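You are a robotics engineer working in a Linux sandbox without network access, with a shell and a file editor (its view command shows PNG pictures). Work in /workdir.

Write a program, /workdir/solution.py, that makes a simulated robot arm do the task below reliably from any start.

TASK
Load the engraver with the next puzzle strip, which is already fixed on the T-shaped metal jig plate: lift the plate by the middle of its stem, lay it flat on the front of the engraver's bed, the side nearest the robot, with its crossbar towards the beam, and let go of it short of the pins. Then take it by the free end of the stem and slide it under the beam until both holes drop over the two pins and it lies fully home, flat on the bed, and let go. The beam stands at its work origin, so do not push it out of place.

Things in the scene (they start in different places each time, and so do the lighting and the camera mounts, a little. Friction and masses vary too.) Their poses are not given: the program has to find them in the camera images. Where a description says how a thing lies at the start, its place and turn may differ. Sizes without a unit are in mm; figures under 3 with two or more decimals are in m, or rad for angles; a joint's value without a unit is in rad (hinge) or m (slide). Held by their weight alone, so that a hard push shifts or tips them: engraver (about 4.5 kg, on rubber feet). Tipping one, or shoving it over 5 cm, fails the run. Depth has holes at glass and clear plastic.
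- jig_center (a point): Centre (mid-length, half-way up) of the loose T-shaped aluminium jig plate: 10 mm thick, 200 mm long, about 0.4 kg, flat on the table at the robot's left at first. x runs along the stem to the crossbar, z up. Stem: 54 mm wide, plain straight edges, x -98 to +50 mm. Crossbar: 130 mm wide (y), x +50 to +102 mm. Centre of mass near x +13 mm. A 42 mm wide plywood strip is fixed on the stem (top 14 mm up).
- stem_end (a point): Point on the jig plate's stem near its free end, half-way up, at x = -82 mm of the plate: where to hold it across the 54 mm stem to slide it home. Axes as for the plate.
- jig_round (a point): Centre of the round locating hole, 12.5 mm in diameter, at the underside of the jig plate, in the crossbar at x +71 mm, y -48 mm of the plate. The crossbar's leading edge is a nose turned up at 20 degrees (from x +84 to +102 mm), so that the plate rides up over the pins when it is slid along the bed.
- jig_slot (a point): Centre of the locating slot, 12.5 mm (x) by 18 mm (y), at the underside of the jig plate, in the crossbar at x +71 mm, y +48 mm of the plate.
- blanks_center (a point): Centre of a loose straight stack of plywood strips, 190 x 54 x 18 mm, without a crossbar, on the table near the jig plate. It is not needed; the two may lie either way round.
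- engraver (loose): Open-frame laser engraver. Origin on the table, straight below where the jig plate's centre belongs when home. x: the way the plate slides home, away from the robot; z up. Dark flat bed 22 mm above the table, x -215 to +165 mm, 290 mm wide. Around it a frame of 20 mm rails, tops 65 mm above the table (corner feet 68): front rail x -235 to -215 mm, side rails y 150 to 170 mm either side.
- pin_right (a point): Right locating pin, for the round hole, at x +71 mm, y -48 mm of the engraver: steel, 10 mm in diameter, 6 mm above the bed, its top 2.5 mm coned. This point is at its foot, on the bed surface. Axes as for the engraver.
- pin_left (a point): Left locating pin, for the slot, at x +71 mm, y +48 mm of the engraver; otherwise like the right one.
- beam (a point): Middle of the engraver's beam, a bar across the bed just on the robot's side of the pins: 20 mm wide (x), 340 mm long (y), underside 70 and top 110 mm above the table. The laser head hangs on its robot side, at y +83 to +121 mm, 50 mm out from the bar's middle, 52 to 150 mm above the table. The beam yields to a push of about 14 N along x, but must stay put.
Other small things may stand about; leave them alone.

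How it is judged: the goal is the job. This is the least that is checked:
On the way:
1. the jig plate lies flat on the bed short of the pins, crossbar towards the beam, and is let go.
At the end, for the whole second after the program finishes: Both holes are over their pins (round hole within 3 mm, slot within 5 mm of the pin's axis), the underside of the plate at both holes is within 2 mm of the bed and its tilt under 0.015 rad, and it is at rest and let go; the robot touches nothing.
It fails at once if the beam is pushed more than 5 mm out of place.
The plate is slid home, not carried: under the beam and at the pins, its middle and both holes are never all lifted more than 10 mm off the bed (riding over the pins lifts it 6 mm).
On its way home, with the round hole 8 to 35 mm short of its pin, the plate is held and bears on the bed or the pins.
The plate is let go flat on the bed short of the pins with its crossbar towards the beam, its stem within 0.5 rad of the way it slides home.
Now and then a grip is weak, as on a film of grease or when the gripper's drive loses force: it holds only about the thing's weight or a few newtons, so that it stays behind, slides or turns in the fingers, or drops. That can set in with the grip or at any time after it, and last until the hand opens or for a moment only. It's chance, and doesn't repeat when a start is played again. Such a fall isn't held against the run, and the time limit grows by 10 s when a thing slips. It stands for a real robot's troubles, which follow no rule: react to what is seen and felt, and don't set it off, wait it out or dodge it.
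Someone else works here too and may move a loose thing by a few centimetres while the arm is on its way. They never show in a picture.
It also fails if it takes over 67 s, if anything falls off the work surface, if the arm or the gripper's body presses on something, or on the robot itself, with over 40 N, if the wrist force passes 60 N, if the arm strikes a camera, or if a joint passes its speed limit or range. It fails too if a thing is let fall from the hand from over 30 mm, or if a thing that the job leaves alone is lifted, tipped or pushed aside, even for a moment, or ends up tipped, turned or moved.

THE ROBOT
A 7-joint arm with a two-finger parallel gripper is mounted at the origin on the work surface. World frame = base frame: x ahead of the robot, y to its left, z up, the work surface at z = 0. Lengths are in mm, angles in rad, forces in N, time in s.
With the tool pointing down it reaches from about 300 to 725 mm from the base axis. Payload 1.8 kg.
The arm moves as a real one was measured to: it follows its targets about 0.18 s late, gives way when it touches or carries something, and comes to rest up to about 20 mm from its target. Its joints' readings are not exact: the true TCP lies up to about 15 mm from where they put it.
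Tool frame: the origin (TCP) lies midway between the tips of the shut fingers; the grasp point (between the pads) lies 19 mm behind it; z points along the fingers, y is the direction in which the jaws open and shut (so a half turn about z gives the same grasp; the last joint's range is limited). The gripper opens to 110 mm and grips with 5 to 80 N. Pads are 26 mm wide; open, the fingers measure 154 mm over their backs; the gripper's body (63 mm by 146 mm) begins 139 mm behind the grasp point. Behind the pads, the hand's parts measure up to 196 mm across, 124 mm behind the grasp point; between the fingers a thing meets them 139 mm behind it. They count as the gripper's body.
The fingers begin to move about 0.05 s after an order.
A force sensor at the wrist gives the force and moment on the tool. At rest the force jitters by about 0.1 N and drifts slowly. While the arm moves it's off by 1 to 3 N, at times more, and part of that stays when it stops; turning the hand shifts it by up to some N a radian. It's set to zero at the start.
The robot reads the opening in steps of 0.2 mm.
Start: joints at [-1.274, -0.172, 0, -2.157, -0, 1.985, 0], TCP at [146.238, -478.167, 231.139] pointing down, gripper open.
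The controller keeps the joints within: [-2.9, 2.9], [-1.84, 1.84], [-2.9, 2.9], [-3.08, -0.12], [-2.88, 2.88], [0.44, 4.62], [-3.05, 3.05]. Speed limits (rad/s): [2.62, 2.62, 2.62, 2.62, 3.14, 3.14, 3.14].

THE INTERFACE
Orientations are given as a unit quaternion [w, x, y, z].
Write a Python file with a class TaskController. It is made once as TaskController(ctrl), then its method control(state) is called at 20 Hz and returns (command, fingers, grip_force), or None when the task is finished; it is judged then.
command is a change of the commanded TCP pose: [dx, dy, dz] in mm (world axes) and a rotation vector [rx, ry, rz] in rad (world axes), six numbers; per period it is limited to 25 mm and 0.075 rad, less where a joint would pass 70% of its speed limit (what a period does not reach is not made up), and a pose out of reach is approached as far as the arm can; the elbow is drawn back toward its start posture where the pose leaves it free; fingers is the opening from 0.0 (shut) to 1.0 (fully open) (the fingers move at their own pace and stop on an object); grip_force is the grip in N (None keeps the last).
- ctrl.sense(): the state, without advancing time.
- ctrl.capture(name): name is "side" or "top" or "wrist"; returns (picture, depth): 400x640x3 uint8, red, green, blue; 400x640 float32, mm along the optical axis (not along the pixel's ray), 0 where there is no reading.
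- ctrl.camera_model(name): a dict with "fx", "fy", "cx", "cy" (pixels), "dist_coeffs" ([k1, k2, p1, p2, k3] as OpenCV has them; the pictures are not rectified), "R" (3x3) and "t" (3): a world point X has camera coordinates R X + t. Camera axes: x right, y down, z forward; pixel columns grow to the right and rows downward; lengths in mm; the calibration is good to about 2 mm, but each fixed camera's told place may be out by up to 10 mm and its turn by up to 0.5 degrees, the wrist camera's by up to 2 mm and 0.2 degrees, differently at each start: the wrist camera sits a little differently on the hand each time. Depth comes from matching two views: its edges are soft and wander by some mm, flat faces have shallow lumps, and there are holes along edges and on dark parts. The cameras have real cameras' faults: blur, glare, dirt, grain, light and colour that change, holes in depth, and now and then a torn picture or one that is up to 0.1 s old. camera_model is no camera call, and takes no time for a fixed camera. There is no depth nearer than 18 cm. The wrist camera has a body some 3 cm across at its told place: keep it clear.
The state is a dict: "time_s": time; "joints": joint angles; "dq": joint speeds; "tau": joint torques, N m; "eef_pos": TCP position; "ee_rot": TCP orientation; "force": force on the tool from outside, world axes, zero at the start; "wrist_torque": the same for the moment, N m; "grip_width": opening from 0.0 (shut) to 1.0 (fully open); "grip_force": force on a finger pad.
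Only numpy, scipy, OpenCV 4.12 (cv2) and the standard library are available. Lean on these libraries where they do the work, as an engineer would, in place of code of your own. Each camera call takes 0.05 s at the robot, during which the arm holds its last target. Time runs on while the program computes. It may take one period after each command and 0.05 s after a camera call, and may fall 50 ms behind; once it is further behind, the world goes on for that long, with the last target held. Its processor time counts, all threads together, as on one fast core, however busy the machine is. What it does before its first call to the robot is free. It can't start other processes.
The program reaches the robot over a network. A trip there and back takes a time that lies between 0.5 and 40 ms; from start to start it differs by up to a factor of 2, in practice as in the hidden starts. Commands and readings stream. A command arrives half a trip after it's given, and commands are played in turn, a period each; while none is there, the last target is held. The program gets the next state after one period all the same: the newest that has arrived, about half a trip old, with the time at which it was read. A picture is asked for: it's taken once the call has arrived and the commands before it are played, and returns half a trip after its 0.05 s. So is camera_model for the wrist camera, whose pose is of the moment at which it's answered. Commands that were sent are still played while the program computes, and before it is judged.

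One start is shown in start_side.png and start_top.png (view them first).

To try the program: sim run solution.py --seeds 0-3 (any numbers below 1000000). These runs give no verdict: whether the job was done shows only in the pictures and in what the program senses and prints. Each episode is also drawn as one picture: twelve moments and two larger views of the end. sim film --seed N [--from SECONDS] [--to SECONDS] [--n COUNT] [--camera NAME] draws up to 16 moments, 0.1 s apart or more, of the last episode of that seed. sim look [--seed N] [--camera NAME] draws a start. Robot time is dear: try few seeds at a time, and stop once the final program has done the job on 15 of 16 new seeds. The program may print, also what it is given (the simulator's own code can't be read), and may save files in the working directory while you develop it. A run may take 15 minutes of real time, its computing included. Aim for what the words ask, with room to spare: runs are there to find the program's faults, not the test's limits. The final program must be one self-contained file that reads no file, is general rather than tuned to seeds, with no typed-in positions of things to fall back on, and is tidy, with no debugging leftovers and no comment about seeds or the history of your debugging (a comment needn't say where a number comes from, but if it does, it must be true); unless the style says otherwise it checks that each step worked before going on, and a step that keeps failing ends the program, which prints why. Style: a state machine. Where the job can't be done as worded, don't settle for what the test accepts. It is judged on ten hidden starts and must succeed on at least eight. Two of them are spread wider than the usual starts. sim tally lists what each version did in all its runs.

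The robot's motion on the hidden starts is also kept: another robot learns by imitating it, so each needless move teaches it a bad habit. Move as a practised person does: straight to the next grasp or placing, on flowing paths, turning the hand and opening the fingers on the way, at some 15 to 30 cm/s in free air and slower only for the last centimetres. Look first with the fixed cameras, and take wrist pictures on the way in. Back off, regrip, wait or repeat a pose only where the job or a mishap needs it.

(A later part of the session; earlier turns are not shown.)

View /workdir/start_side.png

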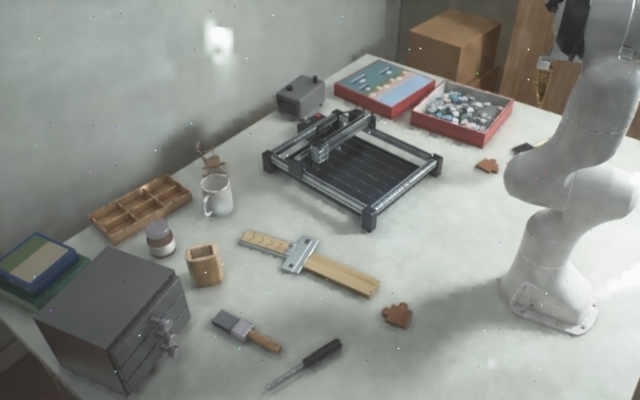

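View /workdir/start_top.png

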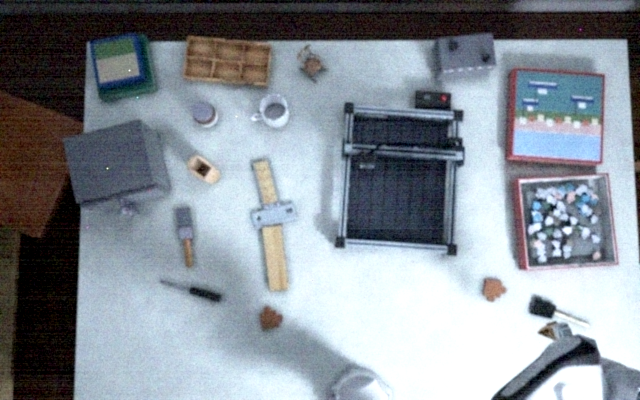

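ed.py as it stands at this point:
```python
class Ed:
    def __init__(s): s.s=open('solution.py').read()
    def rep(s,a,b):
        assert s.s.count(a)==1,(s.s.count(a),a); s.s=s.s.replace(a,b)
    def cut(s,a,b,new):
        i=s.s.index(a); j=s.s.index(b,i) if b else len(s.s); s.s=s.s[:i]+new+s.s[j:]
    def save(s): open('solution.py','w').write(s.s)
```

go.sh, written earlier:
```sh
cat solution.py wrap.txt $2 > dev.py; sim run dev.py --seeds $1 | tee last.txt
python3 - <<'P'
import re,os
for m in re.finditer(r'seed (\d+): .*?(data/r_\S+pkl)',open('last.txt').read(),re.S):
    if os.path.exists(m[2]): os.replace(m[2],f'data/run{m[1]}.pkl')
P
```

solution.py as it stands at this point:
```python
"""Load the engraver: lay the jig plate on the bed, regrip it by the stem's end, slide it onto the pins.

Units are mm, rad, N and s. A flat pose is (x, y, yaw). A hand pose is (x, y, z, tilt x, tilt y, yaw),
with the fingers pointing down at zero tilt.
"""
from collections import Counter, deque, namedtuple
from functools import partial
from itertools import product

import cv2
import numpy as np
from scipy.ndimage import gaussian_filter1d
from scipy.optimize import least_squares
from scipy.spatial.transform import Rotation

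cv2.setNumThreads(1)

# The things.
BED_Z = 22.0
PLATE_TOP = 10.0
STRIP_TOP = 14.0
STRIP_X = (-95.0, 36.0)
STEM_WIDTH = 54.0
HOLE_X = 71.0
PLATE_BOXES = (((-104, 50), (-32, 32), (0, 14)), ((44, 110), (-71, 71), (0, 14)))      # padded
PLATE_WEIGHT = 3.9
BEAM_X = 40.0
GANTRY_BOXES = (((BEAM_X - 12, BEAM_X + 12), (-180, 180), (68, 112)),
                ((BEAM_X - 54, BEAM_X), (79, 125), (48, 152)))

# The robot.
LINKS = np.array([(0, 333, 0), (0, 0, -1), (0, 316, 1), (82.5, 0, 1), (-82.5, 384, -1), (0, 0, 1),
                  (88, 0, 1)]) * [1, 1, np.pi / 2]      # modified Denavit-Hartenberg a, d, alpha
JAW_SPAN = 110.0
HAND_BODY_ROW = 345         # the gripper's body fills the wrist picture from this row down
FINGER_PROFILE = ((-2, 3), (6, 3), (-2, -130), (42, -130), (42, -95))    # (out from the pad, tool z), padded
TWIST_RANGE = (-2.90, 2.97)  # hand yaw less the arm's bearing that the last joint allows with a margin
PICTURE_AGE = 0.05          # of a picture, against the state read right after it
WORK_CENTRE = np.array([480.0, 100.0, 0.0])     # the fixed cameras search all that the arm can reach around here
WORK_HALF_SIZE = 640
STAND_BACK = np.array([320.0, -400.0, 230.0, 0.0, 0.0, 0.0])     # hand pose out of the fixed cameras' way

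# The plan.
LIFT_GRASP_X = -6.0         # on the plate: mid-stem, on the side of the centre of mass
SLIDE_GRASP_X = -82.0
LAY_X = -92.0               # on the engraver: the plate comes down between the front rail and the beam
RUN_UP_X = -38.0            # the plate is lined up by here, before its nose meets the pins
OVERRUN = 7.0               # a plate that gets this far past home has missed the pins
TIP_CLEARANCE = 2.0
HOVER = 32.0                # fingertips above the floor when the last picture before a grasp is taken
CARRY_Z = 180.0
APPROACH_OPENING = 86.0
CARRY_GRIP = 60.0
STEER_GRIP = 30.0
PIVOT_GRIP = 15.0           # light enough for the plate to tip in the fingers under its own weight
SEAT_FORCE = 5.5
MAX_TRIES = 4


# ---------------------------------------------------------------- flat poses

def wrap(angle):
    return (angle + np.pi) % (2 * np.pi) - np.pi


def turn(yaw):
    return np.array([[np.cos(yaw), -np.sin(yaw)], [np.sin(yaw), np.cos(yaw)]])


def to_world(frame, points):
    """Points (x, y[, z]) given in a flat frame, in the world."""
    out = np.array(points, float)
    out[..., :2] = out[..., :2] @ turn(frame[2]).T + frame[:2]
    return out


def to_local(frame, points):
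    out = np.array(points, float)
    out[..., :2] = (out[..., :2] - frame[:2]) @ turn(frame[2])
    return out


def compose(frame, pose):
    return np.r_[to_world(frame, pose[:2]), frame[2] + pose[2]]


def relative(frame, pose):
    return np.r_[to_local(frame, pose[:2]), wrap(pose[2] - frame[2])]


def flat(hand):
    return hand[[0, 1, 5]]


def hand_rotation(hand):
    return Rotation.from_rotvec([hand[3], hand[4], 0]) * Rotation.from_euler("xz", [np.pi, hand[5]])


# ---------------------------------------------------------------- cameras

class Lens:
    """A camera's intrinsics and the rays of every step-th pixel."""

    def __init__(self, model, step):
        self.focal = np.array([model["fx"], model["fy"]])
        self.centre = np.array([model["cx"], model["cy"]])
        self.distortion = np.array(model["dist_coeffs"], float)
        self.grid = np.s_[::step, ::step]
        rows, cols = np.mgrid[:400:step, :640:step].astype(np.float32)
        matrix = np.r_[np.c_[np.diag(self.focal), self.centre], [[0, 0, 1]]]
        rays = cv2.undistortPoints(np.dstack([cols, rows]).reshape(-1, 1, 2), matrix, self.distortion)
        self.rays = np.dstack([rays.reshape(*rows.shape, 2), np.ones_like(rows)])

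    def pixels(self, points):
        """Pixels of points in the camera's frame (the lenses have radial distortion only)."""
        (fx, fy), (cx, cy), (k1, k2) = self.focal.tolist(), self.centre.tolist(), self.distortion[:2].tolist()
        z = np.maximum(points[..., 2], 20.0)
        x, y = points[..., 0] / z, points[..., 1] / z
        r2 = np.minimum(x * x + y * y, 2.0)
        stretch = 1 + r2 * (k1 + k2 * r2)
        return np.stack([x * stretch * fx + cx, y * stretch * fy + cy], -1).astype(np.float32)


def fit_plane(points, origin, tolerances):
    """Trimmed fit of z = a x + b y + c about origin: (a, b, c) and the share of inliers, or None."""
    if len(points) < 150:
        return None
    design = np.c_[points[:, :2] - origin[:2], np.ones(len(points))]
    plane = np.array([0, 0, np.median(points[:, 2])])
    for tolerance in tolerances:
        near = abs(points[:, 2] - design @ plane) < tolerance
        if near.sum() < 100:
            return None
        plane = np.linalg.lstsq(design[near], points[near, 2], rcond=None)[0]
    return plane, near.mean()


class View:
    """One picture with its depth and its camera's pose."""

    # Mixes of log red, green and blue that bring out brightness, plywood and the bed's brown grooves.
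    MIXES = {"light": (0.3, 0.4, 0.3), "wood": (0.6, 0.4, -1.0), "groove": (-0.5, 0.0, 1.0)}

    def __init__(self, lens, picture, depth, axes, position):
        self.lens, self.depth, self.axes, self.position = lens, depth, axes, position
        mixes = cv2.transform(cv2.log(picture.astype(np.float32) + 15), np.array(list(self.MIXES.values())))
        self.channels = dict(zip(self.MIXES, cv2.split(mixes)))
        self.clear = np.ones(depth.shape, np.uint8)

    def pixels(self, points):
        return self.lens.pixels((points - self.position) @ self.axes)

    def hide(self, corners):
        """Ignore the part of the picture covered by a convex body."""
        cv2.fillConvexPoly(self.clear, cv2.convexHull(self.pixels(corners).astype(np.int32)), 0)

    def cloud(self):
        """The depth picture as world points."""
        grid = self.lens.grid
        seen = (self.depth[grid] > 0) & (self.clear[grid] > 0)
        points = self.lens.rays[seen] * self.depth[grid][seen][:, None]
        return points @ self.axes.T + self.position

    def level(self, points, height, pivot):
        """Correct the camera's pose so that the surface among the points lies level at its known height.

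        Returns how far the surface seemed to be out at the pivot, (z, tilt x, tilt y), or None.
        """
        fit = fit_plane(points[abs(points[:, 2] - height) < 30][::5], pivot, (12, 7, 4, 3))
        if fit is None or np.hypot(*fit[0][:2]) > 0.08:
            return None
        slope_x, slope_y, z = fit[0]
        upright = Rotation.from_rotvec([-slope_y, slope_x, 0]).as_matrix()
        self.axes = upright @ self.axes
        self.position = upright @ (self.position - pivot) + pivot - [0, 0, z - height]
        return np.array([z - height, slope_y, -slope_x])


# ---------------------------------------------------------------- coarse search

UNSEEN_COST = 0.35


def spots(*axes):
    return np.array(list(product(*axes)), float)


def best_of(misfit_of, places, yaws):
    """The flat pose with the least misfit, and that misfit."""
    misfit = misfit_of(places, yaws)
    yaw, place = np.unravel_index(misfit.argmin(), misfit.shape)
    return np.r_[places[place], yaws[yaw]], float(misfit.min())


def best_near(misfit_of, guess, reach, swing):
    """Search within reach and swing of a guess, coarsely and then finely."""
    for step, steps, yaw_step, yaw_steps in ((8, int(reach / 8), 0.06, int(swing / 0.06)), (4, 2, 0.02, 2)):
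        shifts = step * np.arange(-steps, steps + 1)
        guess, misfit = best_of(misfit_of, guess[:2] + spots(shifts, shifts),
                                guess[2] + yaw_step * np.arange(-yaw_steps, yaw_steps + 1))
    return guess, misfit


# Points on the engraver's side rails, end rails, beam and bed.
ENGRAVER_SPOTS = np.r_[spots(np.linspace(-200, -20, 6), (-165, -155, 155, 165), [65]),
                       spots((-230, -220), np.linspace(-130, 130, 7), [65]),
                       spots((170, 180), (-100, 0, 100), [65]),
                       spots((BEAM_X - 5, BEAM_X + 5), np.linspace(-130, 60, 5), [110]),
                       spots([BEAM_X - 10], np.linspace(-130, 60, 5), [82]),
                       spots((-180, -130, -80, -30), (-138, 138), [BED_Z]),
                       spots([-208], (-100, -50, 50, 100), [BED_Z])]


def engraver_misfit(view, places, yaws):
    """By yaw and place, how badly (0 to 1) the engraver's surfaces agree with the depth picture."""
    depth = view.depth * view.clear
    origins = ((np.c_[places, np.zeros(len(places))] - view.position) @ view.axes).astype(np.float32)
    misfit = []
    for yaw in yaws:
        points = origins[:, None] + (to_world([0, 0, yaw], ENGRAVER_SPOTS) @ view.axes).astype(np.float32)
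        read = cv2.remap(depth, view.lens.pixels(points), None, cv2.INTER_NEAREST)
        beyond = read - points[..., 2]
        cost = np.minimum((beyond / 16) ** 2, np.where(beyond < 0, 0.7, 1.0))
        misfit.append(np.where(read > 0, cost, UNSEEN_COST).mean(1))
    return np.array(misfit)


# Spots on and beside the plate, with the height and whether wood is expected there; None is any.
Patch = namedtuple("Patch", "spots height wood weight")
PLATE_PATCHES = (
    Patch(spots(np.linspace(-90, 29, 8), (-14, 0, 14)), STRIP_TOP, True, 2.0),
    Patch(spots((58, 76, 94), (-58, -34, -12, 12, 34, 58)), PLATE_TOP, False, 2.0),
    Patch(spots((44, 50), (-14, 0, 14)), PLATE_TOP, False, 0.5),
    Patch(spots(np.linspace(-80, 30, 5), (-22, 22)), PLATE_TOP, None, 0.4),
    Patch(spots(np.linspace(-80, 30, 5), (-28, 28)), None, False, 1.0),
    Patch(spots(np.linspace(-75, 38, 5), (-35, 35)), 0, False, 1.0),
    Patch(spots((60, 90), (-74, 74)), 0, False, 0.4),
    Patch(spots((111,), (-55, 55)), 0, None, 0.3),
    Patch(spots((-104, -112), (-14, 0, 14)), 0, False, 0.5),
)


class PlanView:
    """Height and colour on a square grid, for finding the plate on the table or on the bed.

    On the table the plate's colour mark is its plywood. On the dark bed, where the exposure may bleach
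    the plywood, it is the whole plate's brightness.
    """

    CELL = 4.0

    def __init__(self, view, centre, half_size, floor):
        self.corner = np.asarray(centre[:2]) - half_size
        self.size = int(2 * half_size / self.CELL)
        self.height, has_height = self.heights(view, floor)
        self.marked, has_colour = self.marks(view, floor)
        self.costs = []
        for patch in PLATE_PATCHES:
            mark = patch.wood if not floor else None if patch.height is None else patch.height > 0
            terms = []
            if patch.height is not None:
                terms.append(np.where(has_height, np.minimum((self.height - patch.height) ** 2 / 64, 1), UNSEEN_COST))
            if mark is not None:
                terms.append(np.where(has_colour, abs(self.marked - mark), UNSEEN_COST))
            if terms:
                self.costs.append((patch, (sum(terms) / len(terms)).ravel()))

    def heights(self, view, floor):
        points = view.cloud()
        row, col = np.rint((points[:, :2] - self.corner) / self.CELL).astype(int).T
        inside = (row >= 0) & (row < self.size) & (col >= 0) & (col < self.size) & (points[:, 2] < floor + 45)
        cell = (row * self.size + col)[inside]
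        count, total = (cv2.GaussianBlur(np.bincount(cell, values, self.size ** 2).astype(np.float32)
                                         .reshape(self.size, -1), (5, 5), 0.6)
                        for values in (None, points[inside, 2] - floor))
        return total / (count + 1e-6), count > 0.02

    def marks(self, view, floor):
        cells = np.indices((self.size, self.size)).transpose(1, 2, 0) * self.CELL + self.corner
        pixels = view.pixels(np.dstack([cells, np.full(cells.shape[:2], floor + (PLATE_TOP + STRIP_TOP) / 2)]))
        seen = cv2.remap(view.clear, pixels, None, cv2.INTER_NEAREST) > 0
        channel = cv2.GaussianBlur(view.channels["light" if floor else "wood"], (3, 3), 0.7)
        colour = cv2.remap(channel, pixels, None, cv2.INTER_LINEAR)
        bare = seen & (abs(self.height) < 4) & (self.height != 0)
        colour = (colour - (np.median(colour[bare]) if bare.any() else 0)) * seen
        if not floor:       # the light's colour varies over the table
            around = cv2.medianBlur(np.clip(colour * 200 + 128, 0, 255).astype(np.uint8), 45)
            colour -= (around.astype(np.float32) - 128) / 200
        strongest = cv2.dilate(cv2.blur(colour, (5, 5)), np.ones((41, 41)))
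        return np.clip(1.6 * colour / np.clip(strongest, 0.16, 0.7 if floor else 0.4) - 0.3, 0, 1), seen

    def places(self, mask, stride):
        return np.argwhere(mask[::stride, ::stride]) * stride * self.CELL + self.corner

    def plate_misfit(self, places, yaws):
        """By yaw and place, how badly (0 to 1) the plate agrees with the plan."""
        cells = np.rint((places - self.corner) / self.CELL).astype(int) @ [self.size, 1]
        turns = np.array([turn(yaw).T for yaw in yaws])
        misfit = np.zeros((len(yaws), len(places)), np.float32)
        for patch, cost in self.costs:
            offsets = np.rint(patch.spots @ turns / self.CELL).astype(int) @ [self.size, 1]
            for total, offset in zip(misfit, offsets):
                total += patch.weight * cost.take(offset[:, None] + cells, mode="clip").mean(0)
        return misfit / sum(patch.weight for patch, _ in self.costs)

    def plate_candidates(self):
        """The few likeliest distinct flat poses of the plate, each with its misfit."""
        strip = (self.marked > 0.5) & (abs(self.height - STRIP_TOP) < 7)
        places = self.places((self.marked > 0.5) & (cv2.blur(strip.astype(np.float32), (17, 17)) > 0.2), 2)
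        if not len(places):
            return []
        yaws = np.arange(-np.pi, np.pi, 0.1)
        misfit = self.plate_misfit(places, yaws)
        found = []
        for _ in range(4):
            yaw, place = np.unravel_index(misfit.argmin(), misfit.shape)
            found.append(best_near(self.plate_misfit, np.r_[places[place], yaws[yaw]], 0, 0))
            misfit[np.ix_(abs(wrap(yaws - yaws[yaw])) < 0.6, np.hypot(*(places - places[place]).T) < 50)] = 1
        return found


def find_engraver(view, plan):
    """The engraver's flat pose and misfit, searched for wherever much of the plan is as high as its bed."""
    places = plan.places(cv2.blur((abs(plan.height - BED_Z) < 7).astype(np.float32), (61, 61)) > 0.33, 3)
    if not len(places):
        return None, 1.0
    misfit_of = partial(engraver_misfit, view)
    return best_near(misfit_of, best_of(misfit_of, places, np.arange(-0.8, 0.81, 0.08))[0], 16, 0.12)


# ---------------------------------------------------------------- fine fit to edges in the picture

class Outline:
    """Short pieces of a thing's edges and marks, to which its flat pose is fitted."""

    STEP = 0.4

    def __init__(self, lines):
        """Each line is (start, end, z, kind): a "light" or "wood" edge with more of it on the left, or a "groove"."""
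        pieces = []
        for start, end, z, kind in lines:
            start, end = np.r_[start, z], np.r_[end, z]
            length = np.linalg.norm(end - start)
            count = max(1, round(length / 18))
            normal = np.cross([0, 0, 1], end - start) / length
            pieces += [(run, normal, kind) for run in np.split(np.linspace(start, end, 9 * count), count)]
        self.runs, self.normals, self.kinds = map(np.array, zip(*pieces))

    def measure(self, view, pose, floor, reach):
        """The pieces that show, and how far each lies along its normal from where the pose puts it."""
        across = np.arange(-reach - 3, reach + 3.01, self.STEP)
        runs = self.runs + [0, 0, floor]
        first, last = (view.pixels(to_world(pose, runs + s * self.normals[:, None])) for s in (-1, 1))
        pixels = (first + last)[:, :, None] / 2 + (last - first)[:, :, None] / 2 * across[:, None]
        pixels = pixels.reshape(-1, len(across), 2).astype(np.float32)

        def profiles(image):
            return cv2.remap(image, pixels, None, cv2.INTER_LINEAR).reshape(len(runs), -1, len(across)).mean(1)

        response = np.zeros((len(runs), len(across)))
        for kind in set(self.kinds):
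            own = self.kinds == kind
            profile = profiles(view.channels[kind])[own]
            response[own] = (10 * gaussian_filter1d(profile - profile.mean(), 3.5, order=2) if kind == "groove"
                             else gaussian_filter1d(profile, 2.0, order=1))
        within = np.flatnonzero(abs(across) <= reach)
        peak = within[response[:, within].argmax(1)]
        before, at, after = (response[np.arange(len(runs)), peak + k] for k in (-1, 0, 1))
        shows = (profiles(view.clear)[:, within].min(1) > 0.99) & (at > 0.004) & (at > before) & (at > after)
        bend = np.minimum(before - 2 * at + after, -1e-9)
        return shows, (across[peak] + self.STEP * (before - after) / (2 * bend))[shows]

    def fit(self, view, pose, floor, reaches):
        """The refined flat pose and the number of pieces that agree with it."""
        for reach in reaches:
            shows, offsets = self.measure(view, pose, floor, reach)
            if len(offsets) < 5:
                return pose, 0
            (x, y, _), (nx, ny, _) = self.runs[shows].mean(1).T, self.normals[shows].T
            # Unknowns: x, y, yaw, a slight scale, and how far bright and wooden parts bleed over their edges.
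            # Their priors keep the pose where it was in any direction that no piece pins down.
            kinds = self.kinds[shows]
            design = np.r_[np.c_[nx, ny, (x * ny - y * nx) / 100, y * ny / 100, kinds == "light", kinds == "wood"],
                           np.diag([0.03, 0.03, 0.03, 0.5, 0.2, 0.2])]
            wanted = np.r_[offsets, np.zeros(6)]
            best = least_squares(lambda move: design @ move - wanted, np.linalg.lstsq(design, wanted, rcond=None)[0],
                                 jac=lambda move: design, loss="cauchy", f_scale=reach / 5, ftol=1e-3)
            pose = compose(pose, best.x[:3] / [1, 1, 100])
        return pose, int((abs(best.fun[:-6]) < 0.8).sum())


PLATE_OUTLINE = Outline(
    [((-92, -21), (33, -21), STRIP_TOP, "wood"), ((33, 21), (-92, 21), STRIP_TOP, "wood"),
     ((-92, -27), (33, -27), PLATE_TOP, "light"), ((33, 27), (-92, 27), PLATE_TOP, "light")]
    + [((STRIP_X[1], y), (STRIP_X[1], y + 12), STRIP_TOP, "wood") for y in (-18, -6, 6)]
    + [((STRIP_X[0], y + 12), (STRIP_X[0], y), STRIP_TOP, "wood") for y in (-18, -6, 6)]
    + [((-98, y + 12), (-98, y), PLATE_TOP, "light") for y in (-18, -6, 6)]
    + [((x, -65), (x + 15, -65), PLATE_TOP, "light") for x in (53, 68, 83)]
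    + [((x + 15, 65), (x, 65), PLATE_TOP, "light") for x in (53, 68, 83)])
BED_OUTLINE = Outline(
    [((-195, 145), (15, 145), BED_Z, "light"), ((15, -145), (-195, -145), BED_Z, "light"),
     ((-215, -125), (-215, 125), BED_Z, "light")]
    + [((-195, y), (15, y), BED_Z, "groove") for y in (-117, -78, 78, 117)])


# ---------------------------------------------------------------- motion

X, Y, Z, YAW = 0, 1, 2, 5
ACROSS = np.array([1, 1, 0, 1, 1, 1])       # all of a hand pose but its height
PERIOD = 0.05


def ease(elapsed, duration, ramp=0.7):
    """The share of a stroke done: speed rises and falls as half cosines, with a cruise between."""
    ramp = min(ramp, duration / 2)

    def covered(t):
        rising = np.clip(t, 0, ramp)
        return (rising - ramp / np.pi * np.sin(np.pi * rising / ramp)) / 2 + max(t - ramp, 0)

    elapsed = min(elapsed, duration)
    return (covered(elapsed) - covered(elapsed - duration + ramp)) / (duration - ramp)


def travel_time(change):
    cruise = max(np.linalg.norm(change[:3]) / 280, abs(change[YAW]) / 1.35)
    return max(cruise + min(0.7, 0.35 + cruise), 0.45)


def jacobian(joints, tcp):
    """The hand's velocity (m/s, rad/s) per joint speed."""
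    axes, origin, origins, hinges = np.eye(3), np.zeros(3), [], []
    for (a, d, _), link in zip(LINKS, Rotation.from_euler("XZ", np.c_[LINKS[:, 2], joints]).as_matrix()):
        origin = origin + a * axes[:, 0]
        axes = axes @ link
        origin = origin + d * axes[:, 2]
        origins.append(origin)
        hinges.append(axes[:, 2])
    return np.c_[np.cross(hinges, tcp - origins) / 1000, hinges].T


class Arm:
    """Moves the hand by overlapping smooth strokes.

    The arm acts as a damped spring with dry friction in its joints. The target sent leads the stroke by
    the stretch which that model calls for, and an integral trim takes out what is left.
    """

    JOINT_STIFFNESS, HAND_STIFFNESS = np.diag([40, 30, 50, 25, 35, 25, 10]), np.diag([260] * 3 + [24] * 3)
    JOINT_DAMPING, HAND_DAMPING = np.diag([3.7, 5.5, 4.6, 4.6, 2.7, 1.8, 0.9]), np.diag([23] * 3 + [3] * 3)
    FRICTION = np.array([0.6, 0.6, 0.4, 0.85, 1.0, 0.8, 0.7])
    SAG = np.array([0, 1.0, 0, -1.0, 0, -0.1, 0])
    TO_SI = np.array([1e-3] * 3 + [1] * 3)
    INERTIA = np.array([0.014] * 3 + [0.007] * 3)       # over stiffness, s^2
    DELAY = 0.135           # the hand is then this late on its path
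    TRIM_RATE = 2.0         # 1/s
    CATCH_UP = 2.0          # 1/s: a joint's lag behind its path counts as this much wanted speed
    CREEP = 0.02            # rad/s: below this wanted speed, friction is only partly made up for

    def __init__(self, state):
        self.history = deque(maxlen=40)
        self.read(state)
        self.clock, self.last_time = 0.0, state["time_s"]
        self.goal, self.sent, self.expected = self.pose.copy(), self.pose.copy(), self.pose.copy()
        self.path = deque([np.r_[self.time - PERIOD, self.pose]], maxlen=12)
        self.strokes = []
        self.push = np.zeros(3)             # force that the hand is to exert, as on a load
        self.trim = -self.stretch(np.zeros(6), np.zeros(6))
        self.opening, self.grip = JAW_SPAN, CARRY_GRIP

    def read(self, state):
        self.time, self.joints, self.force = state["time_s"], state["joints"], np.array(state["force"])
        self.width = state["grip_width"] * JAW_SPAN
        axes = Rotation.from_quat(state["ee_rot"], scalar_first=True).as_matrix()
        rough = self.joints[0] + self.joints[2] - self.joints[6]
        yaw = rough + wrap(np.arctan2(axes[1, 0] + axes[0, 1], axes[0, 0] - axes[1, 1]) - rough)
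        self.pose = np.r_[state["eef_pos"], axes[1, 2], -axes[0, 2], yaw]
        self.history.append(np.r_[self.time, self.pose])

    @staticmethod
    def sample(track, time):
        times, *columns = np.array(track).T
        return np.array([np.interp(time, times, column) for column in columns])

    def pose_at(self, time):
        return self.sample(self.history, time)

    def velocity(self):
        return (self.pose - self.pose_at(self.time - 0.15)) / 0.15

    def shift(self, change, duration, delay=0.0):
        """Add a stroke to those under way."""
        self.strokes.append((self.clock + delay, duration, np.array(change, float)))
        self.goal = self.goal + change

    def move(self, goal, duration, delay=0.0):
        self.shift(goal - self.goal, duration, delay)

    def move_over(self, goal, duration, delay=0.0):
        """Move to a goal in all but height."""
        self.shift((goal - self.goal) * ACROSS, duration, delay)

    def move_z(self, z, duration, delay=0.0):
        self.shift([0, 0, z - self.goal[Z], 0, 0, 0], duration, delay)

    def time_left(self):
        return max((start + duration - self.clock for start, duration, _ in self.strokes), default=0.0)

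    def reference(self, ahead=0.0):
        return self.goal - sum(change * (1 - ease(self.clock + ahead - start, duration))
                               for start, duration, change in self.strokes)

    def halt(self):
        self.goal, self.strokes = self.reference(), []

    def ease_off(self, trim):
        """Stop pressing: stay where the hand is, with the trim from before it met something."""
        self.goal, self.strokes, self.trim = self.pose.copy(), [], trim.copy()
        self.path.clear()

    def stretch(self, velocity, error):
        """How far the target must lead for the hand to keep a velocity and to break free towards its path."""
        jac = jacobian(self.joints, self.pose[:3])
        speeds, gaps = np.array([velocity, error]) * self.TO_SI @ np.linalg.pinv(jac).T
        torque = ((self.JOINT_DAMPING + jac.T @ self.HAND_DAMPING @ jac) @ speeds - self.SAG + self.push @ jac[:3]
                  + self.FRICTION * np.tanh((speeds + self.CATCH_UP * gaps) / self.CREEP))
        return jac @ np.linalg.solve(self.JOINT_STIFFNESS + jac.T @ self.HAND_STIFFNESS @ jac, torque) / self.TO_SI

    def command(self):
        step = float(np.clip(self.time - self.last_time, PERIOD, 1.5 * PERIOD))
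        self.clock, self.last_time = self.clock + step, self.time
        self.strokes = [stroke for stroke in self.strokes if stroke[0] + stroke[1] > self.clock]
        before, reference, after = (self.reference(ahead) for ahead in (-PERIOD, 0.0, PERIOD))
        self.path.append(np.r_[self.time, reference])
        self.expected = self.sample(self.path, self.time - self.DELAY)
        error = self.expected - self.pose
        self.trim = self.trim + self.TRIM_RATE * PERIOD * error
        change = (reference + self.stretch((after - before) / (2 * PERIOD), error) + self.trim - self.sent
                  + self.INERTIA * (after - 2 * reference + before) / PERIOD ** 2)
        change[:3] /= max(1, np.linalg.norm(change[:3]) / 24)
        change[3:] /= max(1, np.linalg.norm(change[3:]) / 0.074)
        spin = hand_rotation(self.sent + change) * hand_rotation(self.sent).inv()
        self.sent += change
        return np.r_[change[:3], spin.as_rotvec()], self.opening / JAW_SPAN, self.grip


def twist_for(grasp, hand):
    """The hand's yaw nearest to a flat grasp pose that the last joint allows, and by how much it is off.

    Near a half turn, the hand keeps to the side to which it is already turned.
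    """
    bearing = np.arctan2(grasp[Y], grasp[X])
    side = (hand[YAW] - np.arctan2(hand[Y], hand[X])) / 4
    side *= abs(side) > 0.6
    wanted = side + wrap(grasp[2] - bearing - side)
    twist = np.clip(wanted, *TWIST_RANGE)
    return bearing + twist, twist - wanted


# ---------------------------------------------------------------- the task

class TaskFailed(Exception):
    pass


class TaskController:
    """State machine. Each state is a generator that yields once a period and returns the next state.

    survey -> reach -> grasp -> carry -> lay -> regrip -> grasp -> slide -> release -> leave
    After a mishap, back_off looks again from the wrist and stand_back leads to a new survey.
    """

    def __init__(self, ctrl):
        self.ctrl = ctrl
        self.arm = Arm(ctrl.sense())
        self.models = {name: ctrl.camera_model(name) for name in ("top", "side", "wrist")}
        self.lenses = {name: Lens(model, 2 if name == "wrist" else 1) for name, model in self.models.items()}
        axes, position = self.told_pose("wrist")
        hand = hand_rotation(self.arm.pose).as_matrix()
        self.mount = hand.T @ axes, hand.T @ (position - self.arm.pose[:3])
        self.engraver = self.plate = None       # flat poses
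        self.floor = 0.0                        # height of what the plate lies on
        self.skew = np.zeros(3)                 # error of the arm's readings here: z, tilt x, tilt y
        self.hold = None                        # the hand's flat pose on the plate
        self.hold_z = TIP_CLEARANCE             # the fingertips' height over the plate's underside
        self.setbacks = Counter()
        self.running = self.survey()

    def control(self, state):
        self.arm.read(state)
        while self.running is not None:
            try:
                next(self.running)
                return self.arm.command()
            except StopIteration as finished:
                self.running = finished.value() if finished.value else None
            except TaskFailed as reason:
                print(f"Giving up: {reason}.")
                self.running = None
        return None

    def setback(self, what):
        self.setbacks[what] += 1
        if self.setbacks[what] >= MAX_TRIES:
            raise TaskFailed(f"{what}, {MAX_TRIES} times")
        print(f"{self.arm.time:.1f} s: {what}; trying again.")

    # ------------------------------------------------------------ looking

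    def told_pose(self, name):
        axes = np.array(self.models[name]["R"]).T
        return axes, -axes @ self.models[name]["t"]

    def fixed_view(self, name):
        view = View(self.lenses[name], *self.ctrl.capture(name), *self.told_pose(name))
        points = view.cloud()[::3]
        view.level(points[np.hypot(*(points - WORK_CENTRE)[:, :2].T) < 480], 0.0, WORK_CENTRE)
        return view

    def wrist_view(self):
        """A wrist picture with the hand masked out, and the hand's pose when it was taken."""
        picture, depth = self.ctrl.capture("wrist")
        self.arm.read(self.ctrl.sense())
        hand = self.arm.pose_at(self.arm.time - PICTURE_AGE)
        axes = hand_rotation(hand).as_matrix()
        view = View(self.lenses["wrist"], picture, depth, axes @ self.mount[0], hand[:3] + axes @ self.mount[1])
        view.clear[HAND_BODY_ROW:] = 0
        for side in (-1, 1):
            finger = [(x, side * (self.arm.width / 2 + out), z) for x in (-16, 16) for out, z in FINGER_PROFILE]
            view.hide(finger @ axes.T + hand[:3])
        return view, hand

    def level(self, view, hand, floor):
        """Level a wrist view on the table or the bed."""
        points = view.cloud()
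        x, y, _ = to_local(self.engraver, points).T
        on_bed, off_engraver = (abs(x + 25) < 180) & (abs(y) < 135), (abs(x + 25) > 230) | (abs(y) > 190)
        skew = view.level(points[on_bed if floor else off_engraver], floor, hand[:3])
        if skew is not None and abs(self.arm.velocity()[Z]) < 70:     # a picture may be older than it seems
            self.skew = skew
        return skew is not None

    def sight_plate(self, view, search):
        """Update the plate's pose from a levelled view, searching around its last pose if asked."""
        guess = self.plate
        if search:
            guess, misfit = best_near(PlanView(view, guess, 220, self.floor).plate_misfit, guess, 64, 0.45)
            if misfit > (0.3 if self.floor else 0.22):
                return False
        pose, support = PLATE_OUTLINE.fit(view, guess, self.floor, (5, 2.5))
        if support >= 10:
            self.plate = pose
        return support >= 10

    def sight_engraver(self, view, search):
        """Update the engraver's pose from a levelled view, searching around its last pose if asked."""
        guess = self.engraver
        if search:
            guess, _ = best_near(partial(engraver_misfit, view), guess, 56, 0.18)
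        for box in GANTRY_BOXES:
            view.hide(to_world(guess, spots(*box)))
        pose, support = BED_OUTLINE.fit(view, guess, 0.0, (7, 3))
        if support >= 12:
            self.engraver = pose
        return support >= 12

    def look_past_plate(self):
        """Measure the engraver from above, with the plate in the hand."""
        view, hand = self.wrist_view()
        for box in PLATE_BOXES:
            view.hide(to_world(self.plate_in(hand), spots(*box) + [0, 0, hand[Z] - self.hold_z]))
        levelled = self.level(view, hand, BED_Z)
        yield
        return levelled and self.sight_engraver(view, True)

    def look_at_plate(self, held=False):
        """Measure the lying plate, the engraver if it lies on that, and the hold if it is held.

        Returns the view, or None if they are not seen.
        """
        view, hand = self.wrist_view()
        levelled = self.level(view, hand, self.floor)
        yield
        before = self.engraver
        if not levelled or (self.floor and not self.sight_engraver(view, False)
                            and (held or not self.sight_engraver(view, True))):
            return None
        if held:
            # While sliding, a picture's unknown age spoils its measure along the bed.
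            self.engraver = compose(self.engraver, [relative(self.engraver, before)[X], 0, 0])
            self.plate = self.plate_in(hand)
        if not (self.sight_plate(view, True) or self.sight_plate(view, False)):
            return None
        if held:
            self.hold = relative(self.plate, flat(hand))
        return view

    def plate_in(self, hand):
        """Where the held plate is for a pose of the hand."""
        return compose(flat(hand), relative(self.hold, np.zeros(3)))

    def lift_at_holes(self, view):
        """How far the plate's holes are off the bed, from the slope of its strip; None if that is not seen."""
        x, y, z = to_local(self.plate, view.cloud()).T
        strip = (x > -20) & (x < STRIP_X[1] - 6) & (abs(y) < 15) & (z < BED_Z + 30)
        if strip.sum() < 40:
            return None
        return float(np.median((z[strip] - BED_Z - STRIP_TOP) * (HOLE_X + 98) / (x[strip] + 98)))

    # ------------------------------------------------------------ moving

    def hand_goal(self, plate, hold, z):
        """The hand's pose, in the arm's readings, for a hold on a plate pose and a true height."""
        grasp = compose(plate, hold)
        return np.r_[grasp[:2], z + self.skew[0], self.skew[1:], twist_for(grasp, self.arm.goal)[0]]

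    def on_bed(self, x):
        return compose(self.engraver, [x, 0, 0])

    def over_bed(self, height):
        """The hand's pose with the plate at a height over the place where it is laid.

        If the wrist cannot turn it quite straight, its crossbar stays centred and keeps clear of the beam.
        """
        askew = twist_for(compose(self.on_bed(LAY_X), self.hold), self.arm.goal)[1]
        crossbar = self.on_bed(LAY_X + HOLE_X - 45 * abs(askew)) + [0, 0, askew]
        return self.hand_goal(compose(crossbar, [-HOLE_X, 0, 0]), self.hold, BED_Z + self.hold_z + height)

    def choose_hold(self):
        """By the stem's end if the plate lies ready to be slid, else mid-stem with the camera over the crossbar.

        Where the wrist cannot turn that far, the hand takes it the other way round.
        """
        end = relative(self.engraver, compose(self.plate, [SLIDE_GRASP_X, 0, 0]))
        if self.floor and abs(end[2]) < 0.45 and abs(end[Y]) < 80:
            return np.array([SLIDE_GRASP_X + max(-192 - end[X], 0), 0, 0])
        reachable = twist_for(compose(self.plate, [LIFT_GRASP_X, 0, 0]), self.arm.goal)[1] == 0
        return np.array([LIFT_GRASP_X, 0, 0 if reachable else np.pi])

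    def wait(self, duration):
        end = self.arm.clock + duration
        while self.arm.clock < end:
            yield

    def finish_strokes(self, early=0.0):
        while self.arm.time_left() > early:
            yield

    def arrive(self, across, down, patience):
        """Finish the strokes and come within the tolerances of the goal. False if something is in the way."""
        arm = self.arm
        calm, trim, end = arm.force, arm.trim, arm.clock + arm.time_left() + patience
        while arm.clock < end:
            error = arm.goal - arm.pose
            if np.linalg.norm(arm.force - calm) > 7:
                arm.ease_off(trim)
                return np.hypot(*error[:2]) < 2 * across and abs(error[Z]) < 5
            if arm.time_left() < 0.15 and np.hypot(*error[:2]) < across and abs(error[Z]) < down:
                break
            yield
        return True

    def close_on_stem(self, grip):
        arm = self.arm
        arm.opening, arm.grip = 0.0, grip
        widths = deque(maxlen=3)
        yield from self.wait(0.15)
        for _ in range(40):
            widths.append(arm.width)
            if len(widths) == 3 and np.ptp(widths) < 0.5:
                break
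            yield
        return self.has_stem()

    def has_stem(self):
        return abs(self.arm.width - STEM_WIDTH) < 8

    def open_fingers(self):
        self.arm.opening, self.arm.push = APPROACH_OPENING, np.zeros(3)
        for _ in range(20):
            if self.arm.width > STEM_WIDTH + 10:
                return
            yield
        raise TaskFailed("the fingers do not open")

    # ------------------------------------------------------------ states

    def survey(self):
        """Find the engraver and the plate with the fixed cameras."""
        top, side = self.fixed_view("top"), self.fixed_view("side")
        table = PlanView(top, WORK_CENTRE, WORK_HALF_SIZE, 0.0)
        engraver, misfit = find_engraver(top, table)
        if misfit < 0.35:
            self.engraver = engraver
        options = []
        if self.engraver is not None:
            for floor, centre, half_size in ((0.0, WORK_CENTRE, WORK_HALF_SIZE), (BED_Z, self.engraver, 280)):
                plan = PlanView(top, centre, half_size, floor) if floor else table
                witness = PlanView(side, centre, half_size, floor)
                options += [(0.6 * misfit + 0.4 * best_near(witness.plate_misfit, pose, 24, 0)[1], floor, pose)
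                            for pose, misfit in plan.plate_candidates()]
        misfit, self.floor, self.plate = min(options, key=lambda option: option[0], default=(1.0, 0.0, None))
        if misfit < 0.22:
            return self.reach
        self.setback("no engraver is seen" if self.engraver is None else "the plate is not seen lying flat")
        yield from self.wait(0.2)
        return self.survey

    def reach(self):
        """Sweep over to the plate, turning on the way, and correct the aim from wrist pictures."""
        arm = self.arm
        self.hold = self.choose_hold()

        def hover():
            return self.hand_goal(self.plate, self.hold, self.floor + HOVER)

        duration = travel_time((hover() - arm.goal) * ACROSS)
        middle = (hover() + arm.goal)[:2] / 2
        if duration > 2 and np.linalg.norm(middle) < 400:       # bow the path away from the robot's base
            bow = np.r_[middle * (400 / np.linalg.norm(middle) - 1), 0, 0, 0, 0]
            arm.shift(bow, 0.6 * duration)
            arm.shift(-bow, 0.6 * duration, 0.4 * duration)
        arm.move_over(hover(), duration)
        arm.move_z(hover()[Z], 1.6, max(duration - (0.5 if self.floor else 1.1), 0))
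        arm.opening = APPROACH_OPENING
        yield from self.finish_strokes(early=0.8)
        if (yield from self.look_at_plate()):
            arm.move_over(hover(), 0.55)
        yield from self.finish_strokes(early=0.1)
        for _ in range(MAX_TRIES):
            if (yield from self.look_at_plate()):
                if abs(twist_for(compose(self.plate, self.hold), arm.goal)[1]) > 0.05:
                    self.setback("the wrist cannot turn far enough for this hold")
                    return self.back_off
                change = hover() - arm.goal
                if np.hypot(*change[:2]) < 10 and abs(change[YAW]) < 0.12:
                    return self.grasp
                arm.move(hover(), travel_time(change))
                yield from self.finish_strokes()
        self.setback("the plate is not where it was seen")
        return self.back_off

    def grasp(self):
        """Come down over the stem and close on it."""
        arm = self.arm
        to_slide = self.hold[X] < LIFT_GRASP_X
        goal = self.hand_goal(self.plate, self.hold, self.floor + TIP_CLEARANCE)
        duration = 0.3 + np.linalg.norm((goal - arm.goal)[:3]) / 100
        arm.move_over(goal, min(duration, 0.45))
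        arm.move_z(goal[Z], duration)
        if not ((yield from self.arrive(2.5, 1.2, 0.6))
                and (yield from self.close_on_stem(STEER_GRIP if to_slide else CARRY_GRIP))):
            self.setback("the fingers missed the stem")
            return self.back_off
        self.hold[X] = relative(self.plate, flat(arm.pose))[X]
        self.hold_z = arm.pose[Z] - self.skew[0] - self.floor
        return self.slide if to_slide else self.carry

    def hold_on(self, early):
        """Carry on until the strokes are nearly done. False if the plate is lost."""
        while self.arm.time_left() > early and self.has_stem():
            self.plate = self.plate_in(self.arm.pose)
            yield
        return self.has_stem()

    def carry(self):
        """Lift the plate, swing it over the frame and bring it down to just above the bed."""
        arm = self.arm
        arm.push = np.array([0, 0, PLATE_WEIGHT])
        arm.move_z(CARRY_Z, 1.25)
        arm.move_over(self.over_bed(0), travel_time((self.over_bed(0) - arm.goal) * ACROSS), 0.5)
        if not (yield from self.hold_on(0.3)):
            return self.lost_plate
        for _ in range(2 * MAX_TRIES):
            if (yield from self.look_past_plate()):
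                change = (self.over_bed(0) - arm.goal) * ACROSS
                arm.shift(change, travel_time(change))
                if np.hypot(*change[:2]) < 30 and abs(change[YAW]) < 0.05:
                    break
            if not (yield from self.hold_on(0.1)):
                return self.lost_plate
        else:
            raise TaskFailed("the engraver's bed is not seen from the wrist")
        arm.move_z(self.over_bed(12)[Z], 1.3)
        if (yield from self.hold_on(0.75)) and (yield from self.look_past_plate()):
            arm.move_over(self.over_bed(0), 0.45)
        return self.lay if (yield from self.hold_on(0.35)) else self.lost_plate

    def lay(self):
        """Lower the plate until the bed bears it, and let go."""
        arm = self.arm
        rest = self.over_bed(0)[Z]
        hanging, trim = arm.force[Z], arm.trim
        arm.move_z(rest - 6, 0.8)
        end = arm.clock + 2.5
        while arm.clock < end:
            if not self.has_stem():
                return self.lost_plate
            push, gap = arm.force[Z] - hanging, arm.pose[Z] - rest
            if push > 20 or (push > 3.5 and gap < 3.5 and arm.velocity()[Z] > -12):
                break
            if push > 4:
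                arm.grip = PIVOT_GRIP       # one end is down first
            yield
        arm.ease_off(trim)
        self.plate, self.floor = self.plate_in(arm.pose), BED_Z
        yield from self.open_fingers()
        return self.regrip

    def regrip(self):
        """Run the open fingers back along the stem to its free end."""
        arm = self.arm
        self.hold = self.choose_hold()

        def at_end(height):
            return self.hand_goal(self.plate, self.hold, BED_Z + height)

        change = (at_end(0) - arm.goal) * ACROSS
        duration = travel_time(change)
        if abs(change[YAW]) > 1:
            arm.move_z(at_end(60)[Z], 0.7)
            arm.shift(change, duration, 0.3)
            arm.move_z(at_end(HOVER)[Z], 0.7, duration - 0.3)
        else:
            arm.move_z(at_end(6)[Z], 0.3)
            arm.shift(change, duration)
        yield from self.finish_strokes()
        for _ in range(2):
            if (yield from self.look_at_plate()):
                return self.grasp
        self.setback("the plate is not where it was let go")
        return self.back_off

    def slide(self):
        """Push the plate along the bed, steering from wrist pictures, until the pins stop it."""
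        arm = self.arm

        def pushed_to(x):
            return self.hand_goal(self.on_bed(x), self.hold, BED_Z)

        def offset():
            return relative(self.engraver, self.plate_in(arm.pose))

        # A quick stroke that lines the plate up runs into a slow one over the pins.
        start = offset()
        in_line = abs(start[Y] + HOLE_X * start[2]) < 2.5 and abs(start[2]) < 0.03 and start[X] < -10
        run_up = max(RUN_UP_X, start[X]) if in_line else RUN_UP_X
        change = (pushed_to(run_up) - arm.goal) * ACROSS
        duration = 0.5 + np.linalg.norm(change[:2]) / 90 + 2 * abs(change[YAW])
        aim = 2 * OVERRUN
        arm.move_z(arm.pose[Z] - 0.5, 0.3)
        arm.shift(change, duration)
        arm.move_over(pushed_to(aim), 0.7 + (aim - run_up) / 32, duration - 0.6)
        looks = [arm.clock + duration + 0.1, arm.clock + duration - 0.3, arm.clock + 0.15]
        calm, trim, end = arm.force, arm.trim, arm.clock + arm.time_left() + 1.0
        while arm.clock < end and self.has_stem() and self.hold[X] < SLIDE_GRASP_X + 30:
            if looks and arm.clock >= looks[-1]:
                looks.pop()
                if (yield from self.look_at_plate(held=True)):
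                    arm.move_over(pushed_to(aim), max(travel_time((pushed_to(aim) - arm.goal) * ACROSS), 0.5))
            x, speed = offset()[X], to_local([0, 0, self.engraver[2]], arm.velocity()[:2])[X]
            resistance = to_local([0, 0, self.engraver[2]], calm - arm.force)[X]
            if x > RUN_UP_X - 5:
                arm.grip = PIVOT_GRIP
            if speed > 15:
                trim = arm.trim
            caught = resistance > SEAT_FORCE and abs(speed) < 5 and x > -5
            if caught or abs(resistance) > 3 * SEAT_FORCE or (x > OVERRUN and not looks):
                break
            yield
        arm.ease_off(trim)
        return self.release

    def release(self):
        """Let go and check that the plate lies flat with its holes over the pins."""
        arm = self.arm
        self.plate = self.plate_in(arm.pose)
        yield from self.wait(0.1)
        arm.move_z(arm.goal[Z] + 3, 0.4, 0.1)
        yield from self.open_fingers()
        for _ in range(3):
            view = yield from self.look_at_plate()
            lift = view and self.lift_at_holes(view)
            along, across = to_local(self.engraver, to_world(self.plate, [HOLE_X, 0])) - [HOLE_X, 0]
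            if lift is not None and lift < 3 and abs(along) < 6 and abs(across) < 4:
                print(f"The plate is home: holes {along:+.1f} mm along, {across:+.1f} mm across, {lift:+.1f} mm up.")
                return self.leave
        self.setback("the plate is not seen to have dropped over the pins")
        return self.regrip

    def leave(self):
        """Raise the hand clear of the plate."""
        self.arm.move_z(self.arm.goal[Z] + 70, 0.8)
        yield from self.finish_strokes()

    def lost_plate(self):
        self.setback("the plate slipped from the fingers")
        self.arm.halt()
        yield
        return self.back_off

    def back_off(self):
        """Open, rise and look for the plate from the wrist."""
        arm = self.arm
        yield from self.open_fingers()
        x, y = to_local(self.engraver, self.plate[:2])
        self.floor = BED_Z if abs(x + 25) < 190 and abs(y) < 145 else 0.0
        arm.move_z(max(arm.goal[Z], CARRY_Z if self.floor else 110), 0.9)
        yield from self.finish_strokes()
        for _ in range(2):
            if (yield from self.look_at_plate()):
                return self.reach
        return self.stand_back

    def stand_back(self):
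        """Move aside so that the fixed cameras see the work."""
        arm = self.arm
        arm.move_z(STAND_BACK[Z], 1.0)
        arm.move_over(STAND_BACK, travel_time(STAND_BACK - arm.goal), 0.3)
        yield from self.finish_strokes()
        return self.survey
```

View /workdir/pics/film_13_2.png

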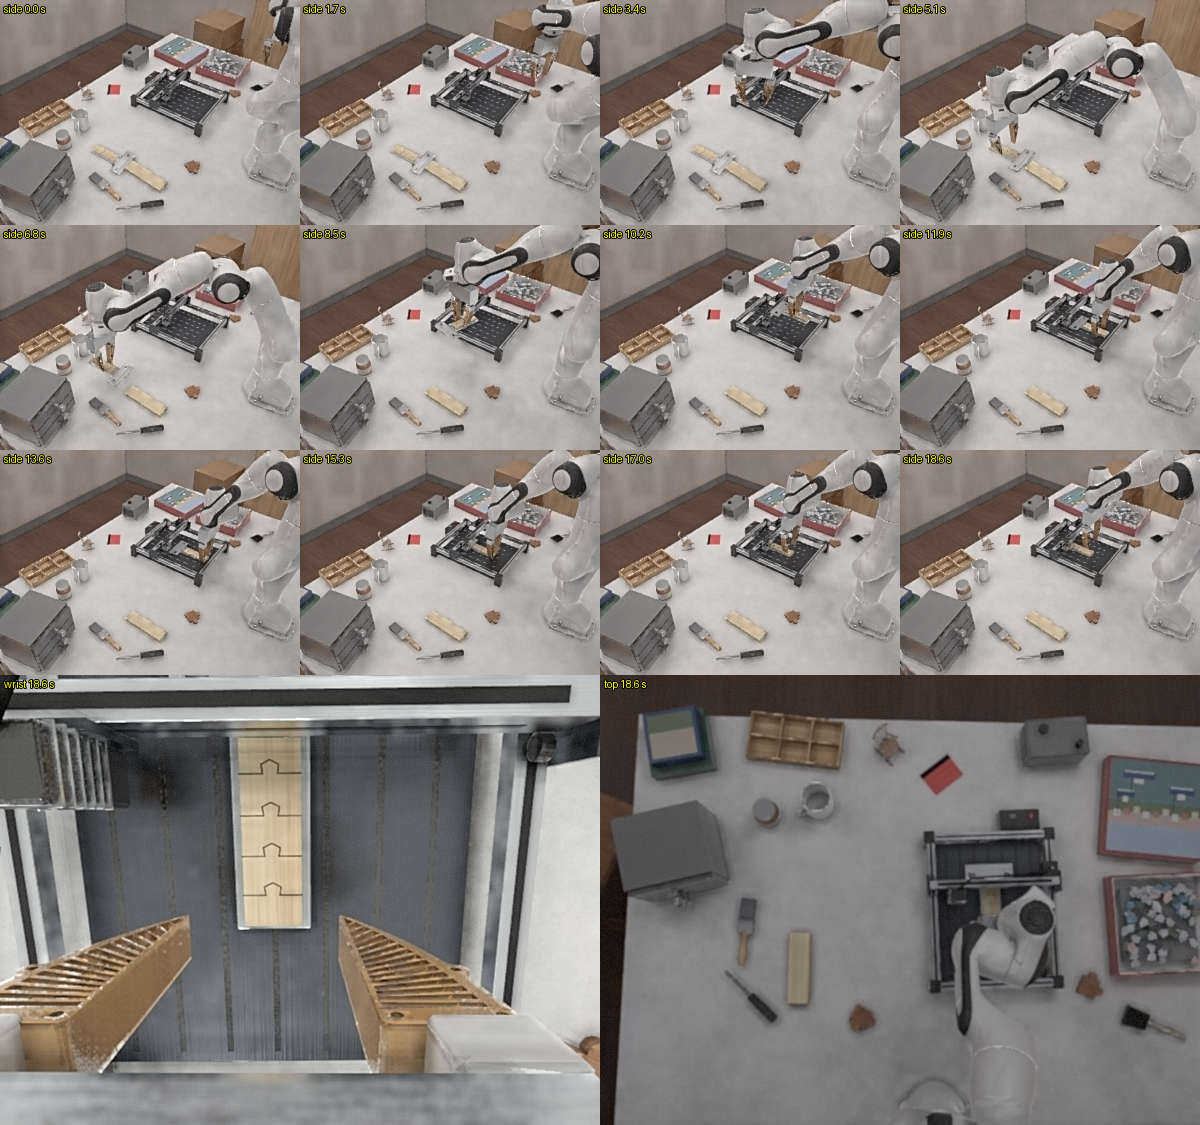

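```bash
cd /workdir; python3 - <<'E'
from ed import Ed
e=Ed()
e.cut("HOVER = 32.0","\n","HOVER = 25.0                # the fingertips stay this far above the floor until the aim is confirmed")
e.rep("TIP_CLEARANCE = 2.0","TIP_CLEARANCE = 1.8")
e.rep('''        if skew is not None and abs(self.arm.velocity()[Z]) < 70:     # a picture may be older than it seems
            self.skew = skew
        return skew is not None
''','''        if skew is None:
            return False
        if self.arm.velocity()[Z] < -75:        # on the way down, a stale picture shows the floor too low
            skew[0] = np.clip(skew[0], self.skew[0], self.skew[0] + 4)
        self.skew = skew
        return True
''')
e.rep('''        arm.move_z(hover()[Z], 1.6, max(duration - (0.5 if self.floor else 1.1), 0))
''','''        descent = max(duration - (0.5 if self.floor else 1.1), 0)
        arm.move_z(hover()[Z] + 20, 1.45, descent)
        arm.move_z(hover()[Z], 0.9, descent + 1.1)
''')
e.rep('''early=0.8)
        if (yield from self.look_at_plate()):
            arm.move_over(hover(), 0.55)
        yield from self.finish_strokes(early=0.1)''','''early=1.3)
        if (yield from self.look_at_plate()):
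            arm.move(hover(), 0.6)
        yield from self.finish_strokes(early=0.5)''')
e.rep("self.arrive(2.5, 1.2, 0.6)","self.arrive(3.0, 1.6, 0.4)")
e.rep("if arm.time_left() < 0.15 and np.hypot(*error[:2]) < across and abs(error[Z]) < down:","""along, sideways = to_local(flat(arm.goal), arm.pose[:2])
            if arm.time_left() < 0.1 and np.hypot(along / 2, sideways) < across and -error[Z] < down:""")
e.rep('''            if push > 20 or (push > 3.5 and gap < 3.5 and arm.velocity()[Z] > -12):
                break
            if push > 4:
                arm.grip = PIVOT_GRIP       # one end is down first
            yield
        arm.ease_off(trim)''','''            if push > 20 or (push > 2.5 and gap < 3.5 and arm.velocity()[Z] > -12):
                break
            if push > 4 and gap > 3.5:
                arm.grip = PIVOT_GRIP       # one end is down first
            if push < 2:
                trim = arm.trim
            yield
        arm.ease_off(trim)''')
e.rep("if np.hypot(*change[:2]) < 30 and","if np.hypot(*change[:2]) < 35 and")
e.rep("if misfit < 0.35:","if misfit < 0.45:")
e.save()
E
bash go.sh 3-10
```

```text
seed 3: ran (17.12 s, 0.12 s of it while the program computed)
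  peaks (forces smoothed over 0.04 s; joint_speed as a share of its limit): {'wrist_N': 9.69, 'joint_speed': 0.3}; upsets: ['jig was moved 25 mm at 3.3 s']
  printed:
    data/r_108.55.pkl
    0.01 reach; 4.89 grasp; 5.74 carry; 9.78 lay; 10.57 regrip; 11.59 grasp; 12.24 slide; 14.64 release; The plate is home: holes +1.8 mm along, +0.0 mm across, -0.3 mm up.
    15.01 leave; 15.81 end; 
seed 4: ran (17.12 s, 0.16 s of it while the program computed)
  peaks (forces smoothed over 0.04 s; joint_speed as a share of its limit): {'wrist_N': 9.57, 'joint_speed': 0.31}
  printed:
    data/r_116.32.pkl
    0.01 reach; 4.67 grasp; 5.52 carry; 9.74 lay; 10.54 regrip; 11.56 grasp; 12.21 slide; 14.64 release; The plate is home: holes +1.0 mm along, +0.3 mm across, -0.1 mm up.
    15.01 leave; 15.81 end; 
seed 5: ran (20.0 s, 0.14 s of it while the program computed)
  peaks (forces smoothed over 0.04 s; joint_speed as a share of its limit): {'wrist_N': 17.6, 'joint_speed': 0.35}
  printed:
    data/r_113.40.pkl
    0.01 reach; 4.57 grasp; 5.42 carry; 9.70 lay; 10.50 regrip; 11.52 grasp; 12.17 slide; 14.57 release; 15.2 s: the plate is not seen to have dropped over the pins; trying again.
    15.17 regrip; 15.73 grasp; 16.33 slide; 17.52 release; The plate is home: holes -0.7 mm along, -2.8 mm across, -0.3 mm up.
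    17.88 leave; 18.68 end; 
seed 6: ran (20.08 s, 0.19 s of it while the program computed)
  peaks (forces smoothed over 0.04 s; joint_speed as a share of its limit): {'wrist_N': 7.91, 'joint_speed': 0.45}
  printed:
    data/r_86.05.pkl
    0.01 reach; 4.31 grasp; 5.16 carry; 9.94 lay; 10.74 regrip; 14.31 grasp; 15.16 slide; 17.60 release; The plate is home: holes +0.4 mm along, -0.1 mm across, -0.2 mm up.
    17.97 leave; 18.77 end; 
seed 7: ran (24.72 s, 0.2 s of it while the program computed)
  peaks (forces smoothed over 0.04 s; joint_speed as a share of its limit): {'wrist_N': 9.0, 'joint_speed': 0.32}
  printed:
    data/r_106.44.pkl
    0.01 reach; 4.48 grasp; 5.38 carry; 9.32 lay; 10.12 regrip; 11.13 grasp; 11.93 slide; 14.43 release; 15.0 s: the plate is not seen to have dropped over the pins; trying again.
    15.03 regrip; 15.81 grasp; 16.56 slide; 18.31 release; 18.9 s: the plate is not seen to have dropped over the pins; trying again.
    18.91 regrip; 19.73 grasp; 20.43 slide; 22.23 release; The plate is home: holes +0.9 mm along, -0.1 mm across, -0.2 mm up.
    22.60 leave; 23.40 end; 
seed 8: ran (17.03 s, 0.19 s of it while the program computed)
  peaks (forces smoothed over 0.04 s; joint_speed as a share of its limit): {'wrist_N': 9.59, 'joint_speed': 0.29}; upsets: ['jig was moved 16 mm at 3.6 s']
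  printed:
    data/r_77.72.pkl
    0.07 reach; 4.64 grasp; 5.64 carry; 9.62 lay; 10.43 regrip; 11.44 grasp; 12.09 slide; 14.57 release; The plate is home: holes +1.2 mm along, -0.2 mm across, -0.1 mm up.
    14.93 leave; 15.72 end; 
seed 9: ran (16.8 s, 0.13 s of it while the program computed)
  peaks (forces smoothed over 0.04 s; joint_speed as a share of its limit): {'wrist_N': 9.63, 'joint_speed': 0.29}; upsets: ['jig was moved 22 mm at 3.4 s']
  printed:
    data/r_124.93.pkl
    0.01 reach; 4.47 grasp; 5.32 carry; 9.30 lay; 10.10 regrip; 11.12 grasp; 11.77 slide; 14.32 release; The plate is home: holes +1.3 mm along, -0.5 mm across, -0.1 mm up.
    14.68 leave; 15.48 end; 
seed 10: ran (17.99 s, 0.32 s of it while the program computed)
  peaks (forces smoothed over 0.04 s; joint_speed as a share of its limit): {'wrist_N': 9.5, 'joint_speed': 0.32}
  printed:
    data/r_88.04.pkl
    0.07 reach; 5.13 grasp; 6.03 carry; 10.66 lay; 11.36 regrip; 12.38 grasp; 12.97 slide; 15.52 release; The plate is home: holes +0.6 mm along, -0.1 mm across, -0.2 mm up.
    15.88 leave; 16.68 end; 
seed 3 drawn, picture: /workdir/pics/film_21_3.png
seed 4 drawn, picture: /workdir/pics/film_21_4.png
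seed 5 drawn, picture: /workdir/pics/film_21_5.png
seed 6 drawn, picture: /workdir/pics/film_21_6.png
seed 7 drawn, picture: /workdir/pics/film_21_7.png
seed 8 drawn, picture: /workdir/pics/film_21_8.png
seed 9 drawn, picture: /workdir/pics/film_21_9.png
seed 10 drawn, picture: /workdir/pics/film_21_10.png
8 run
```

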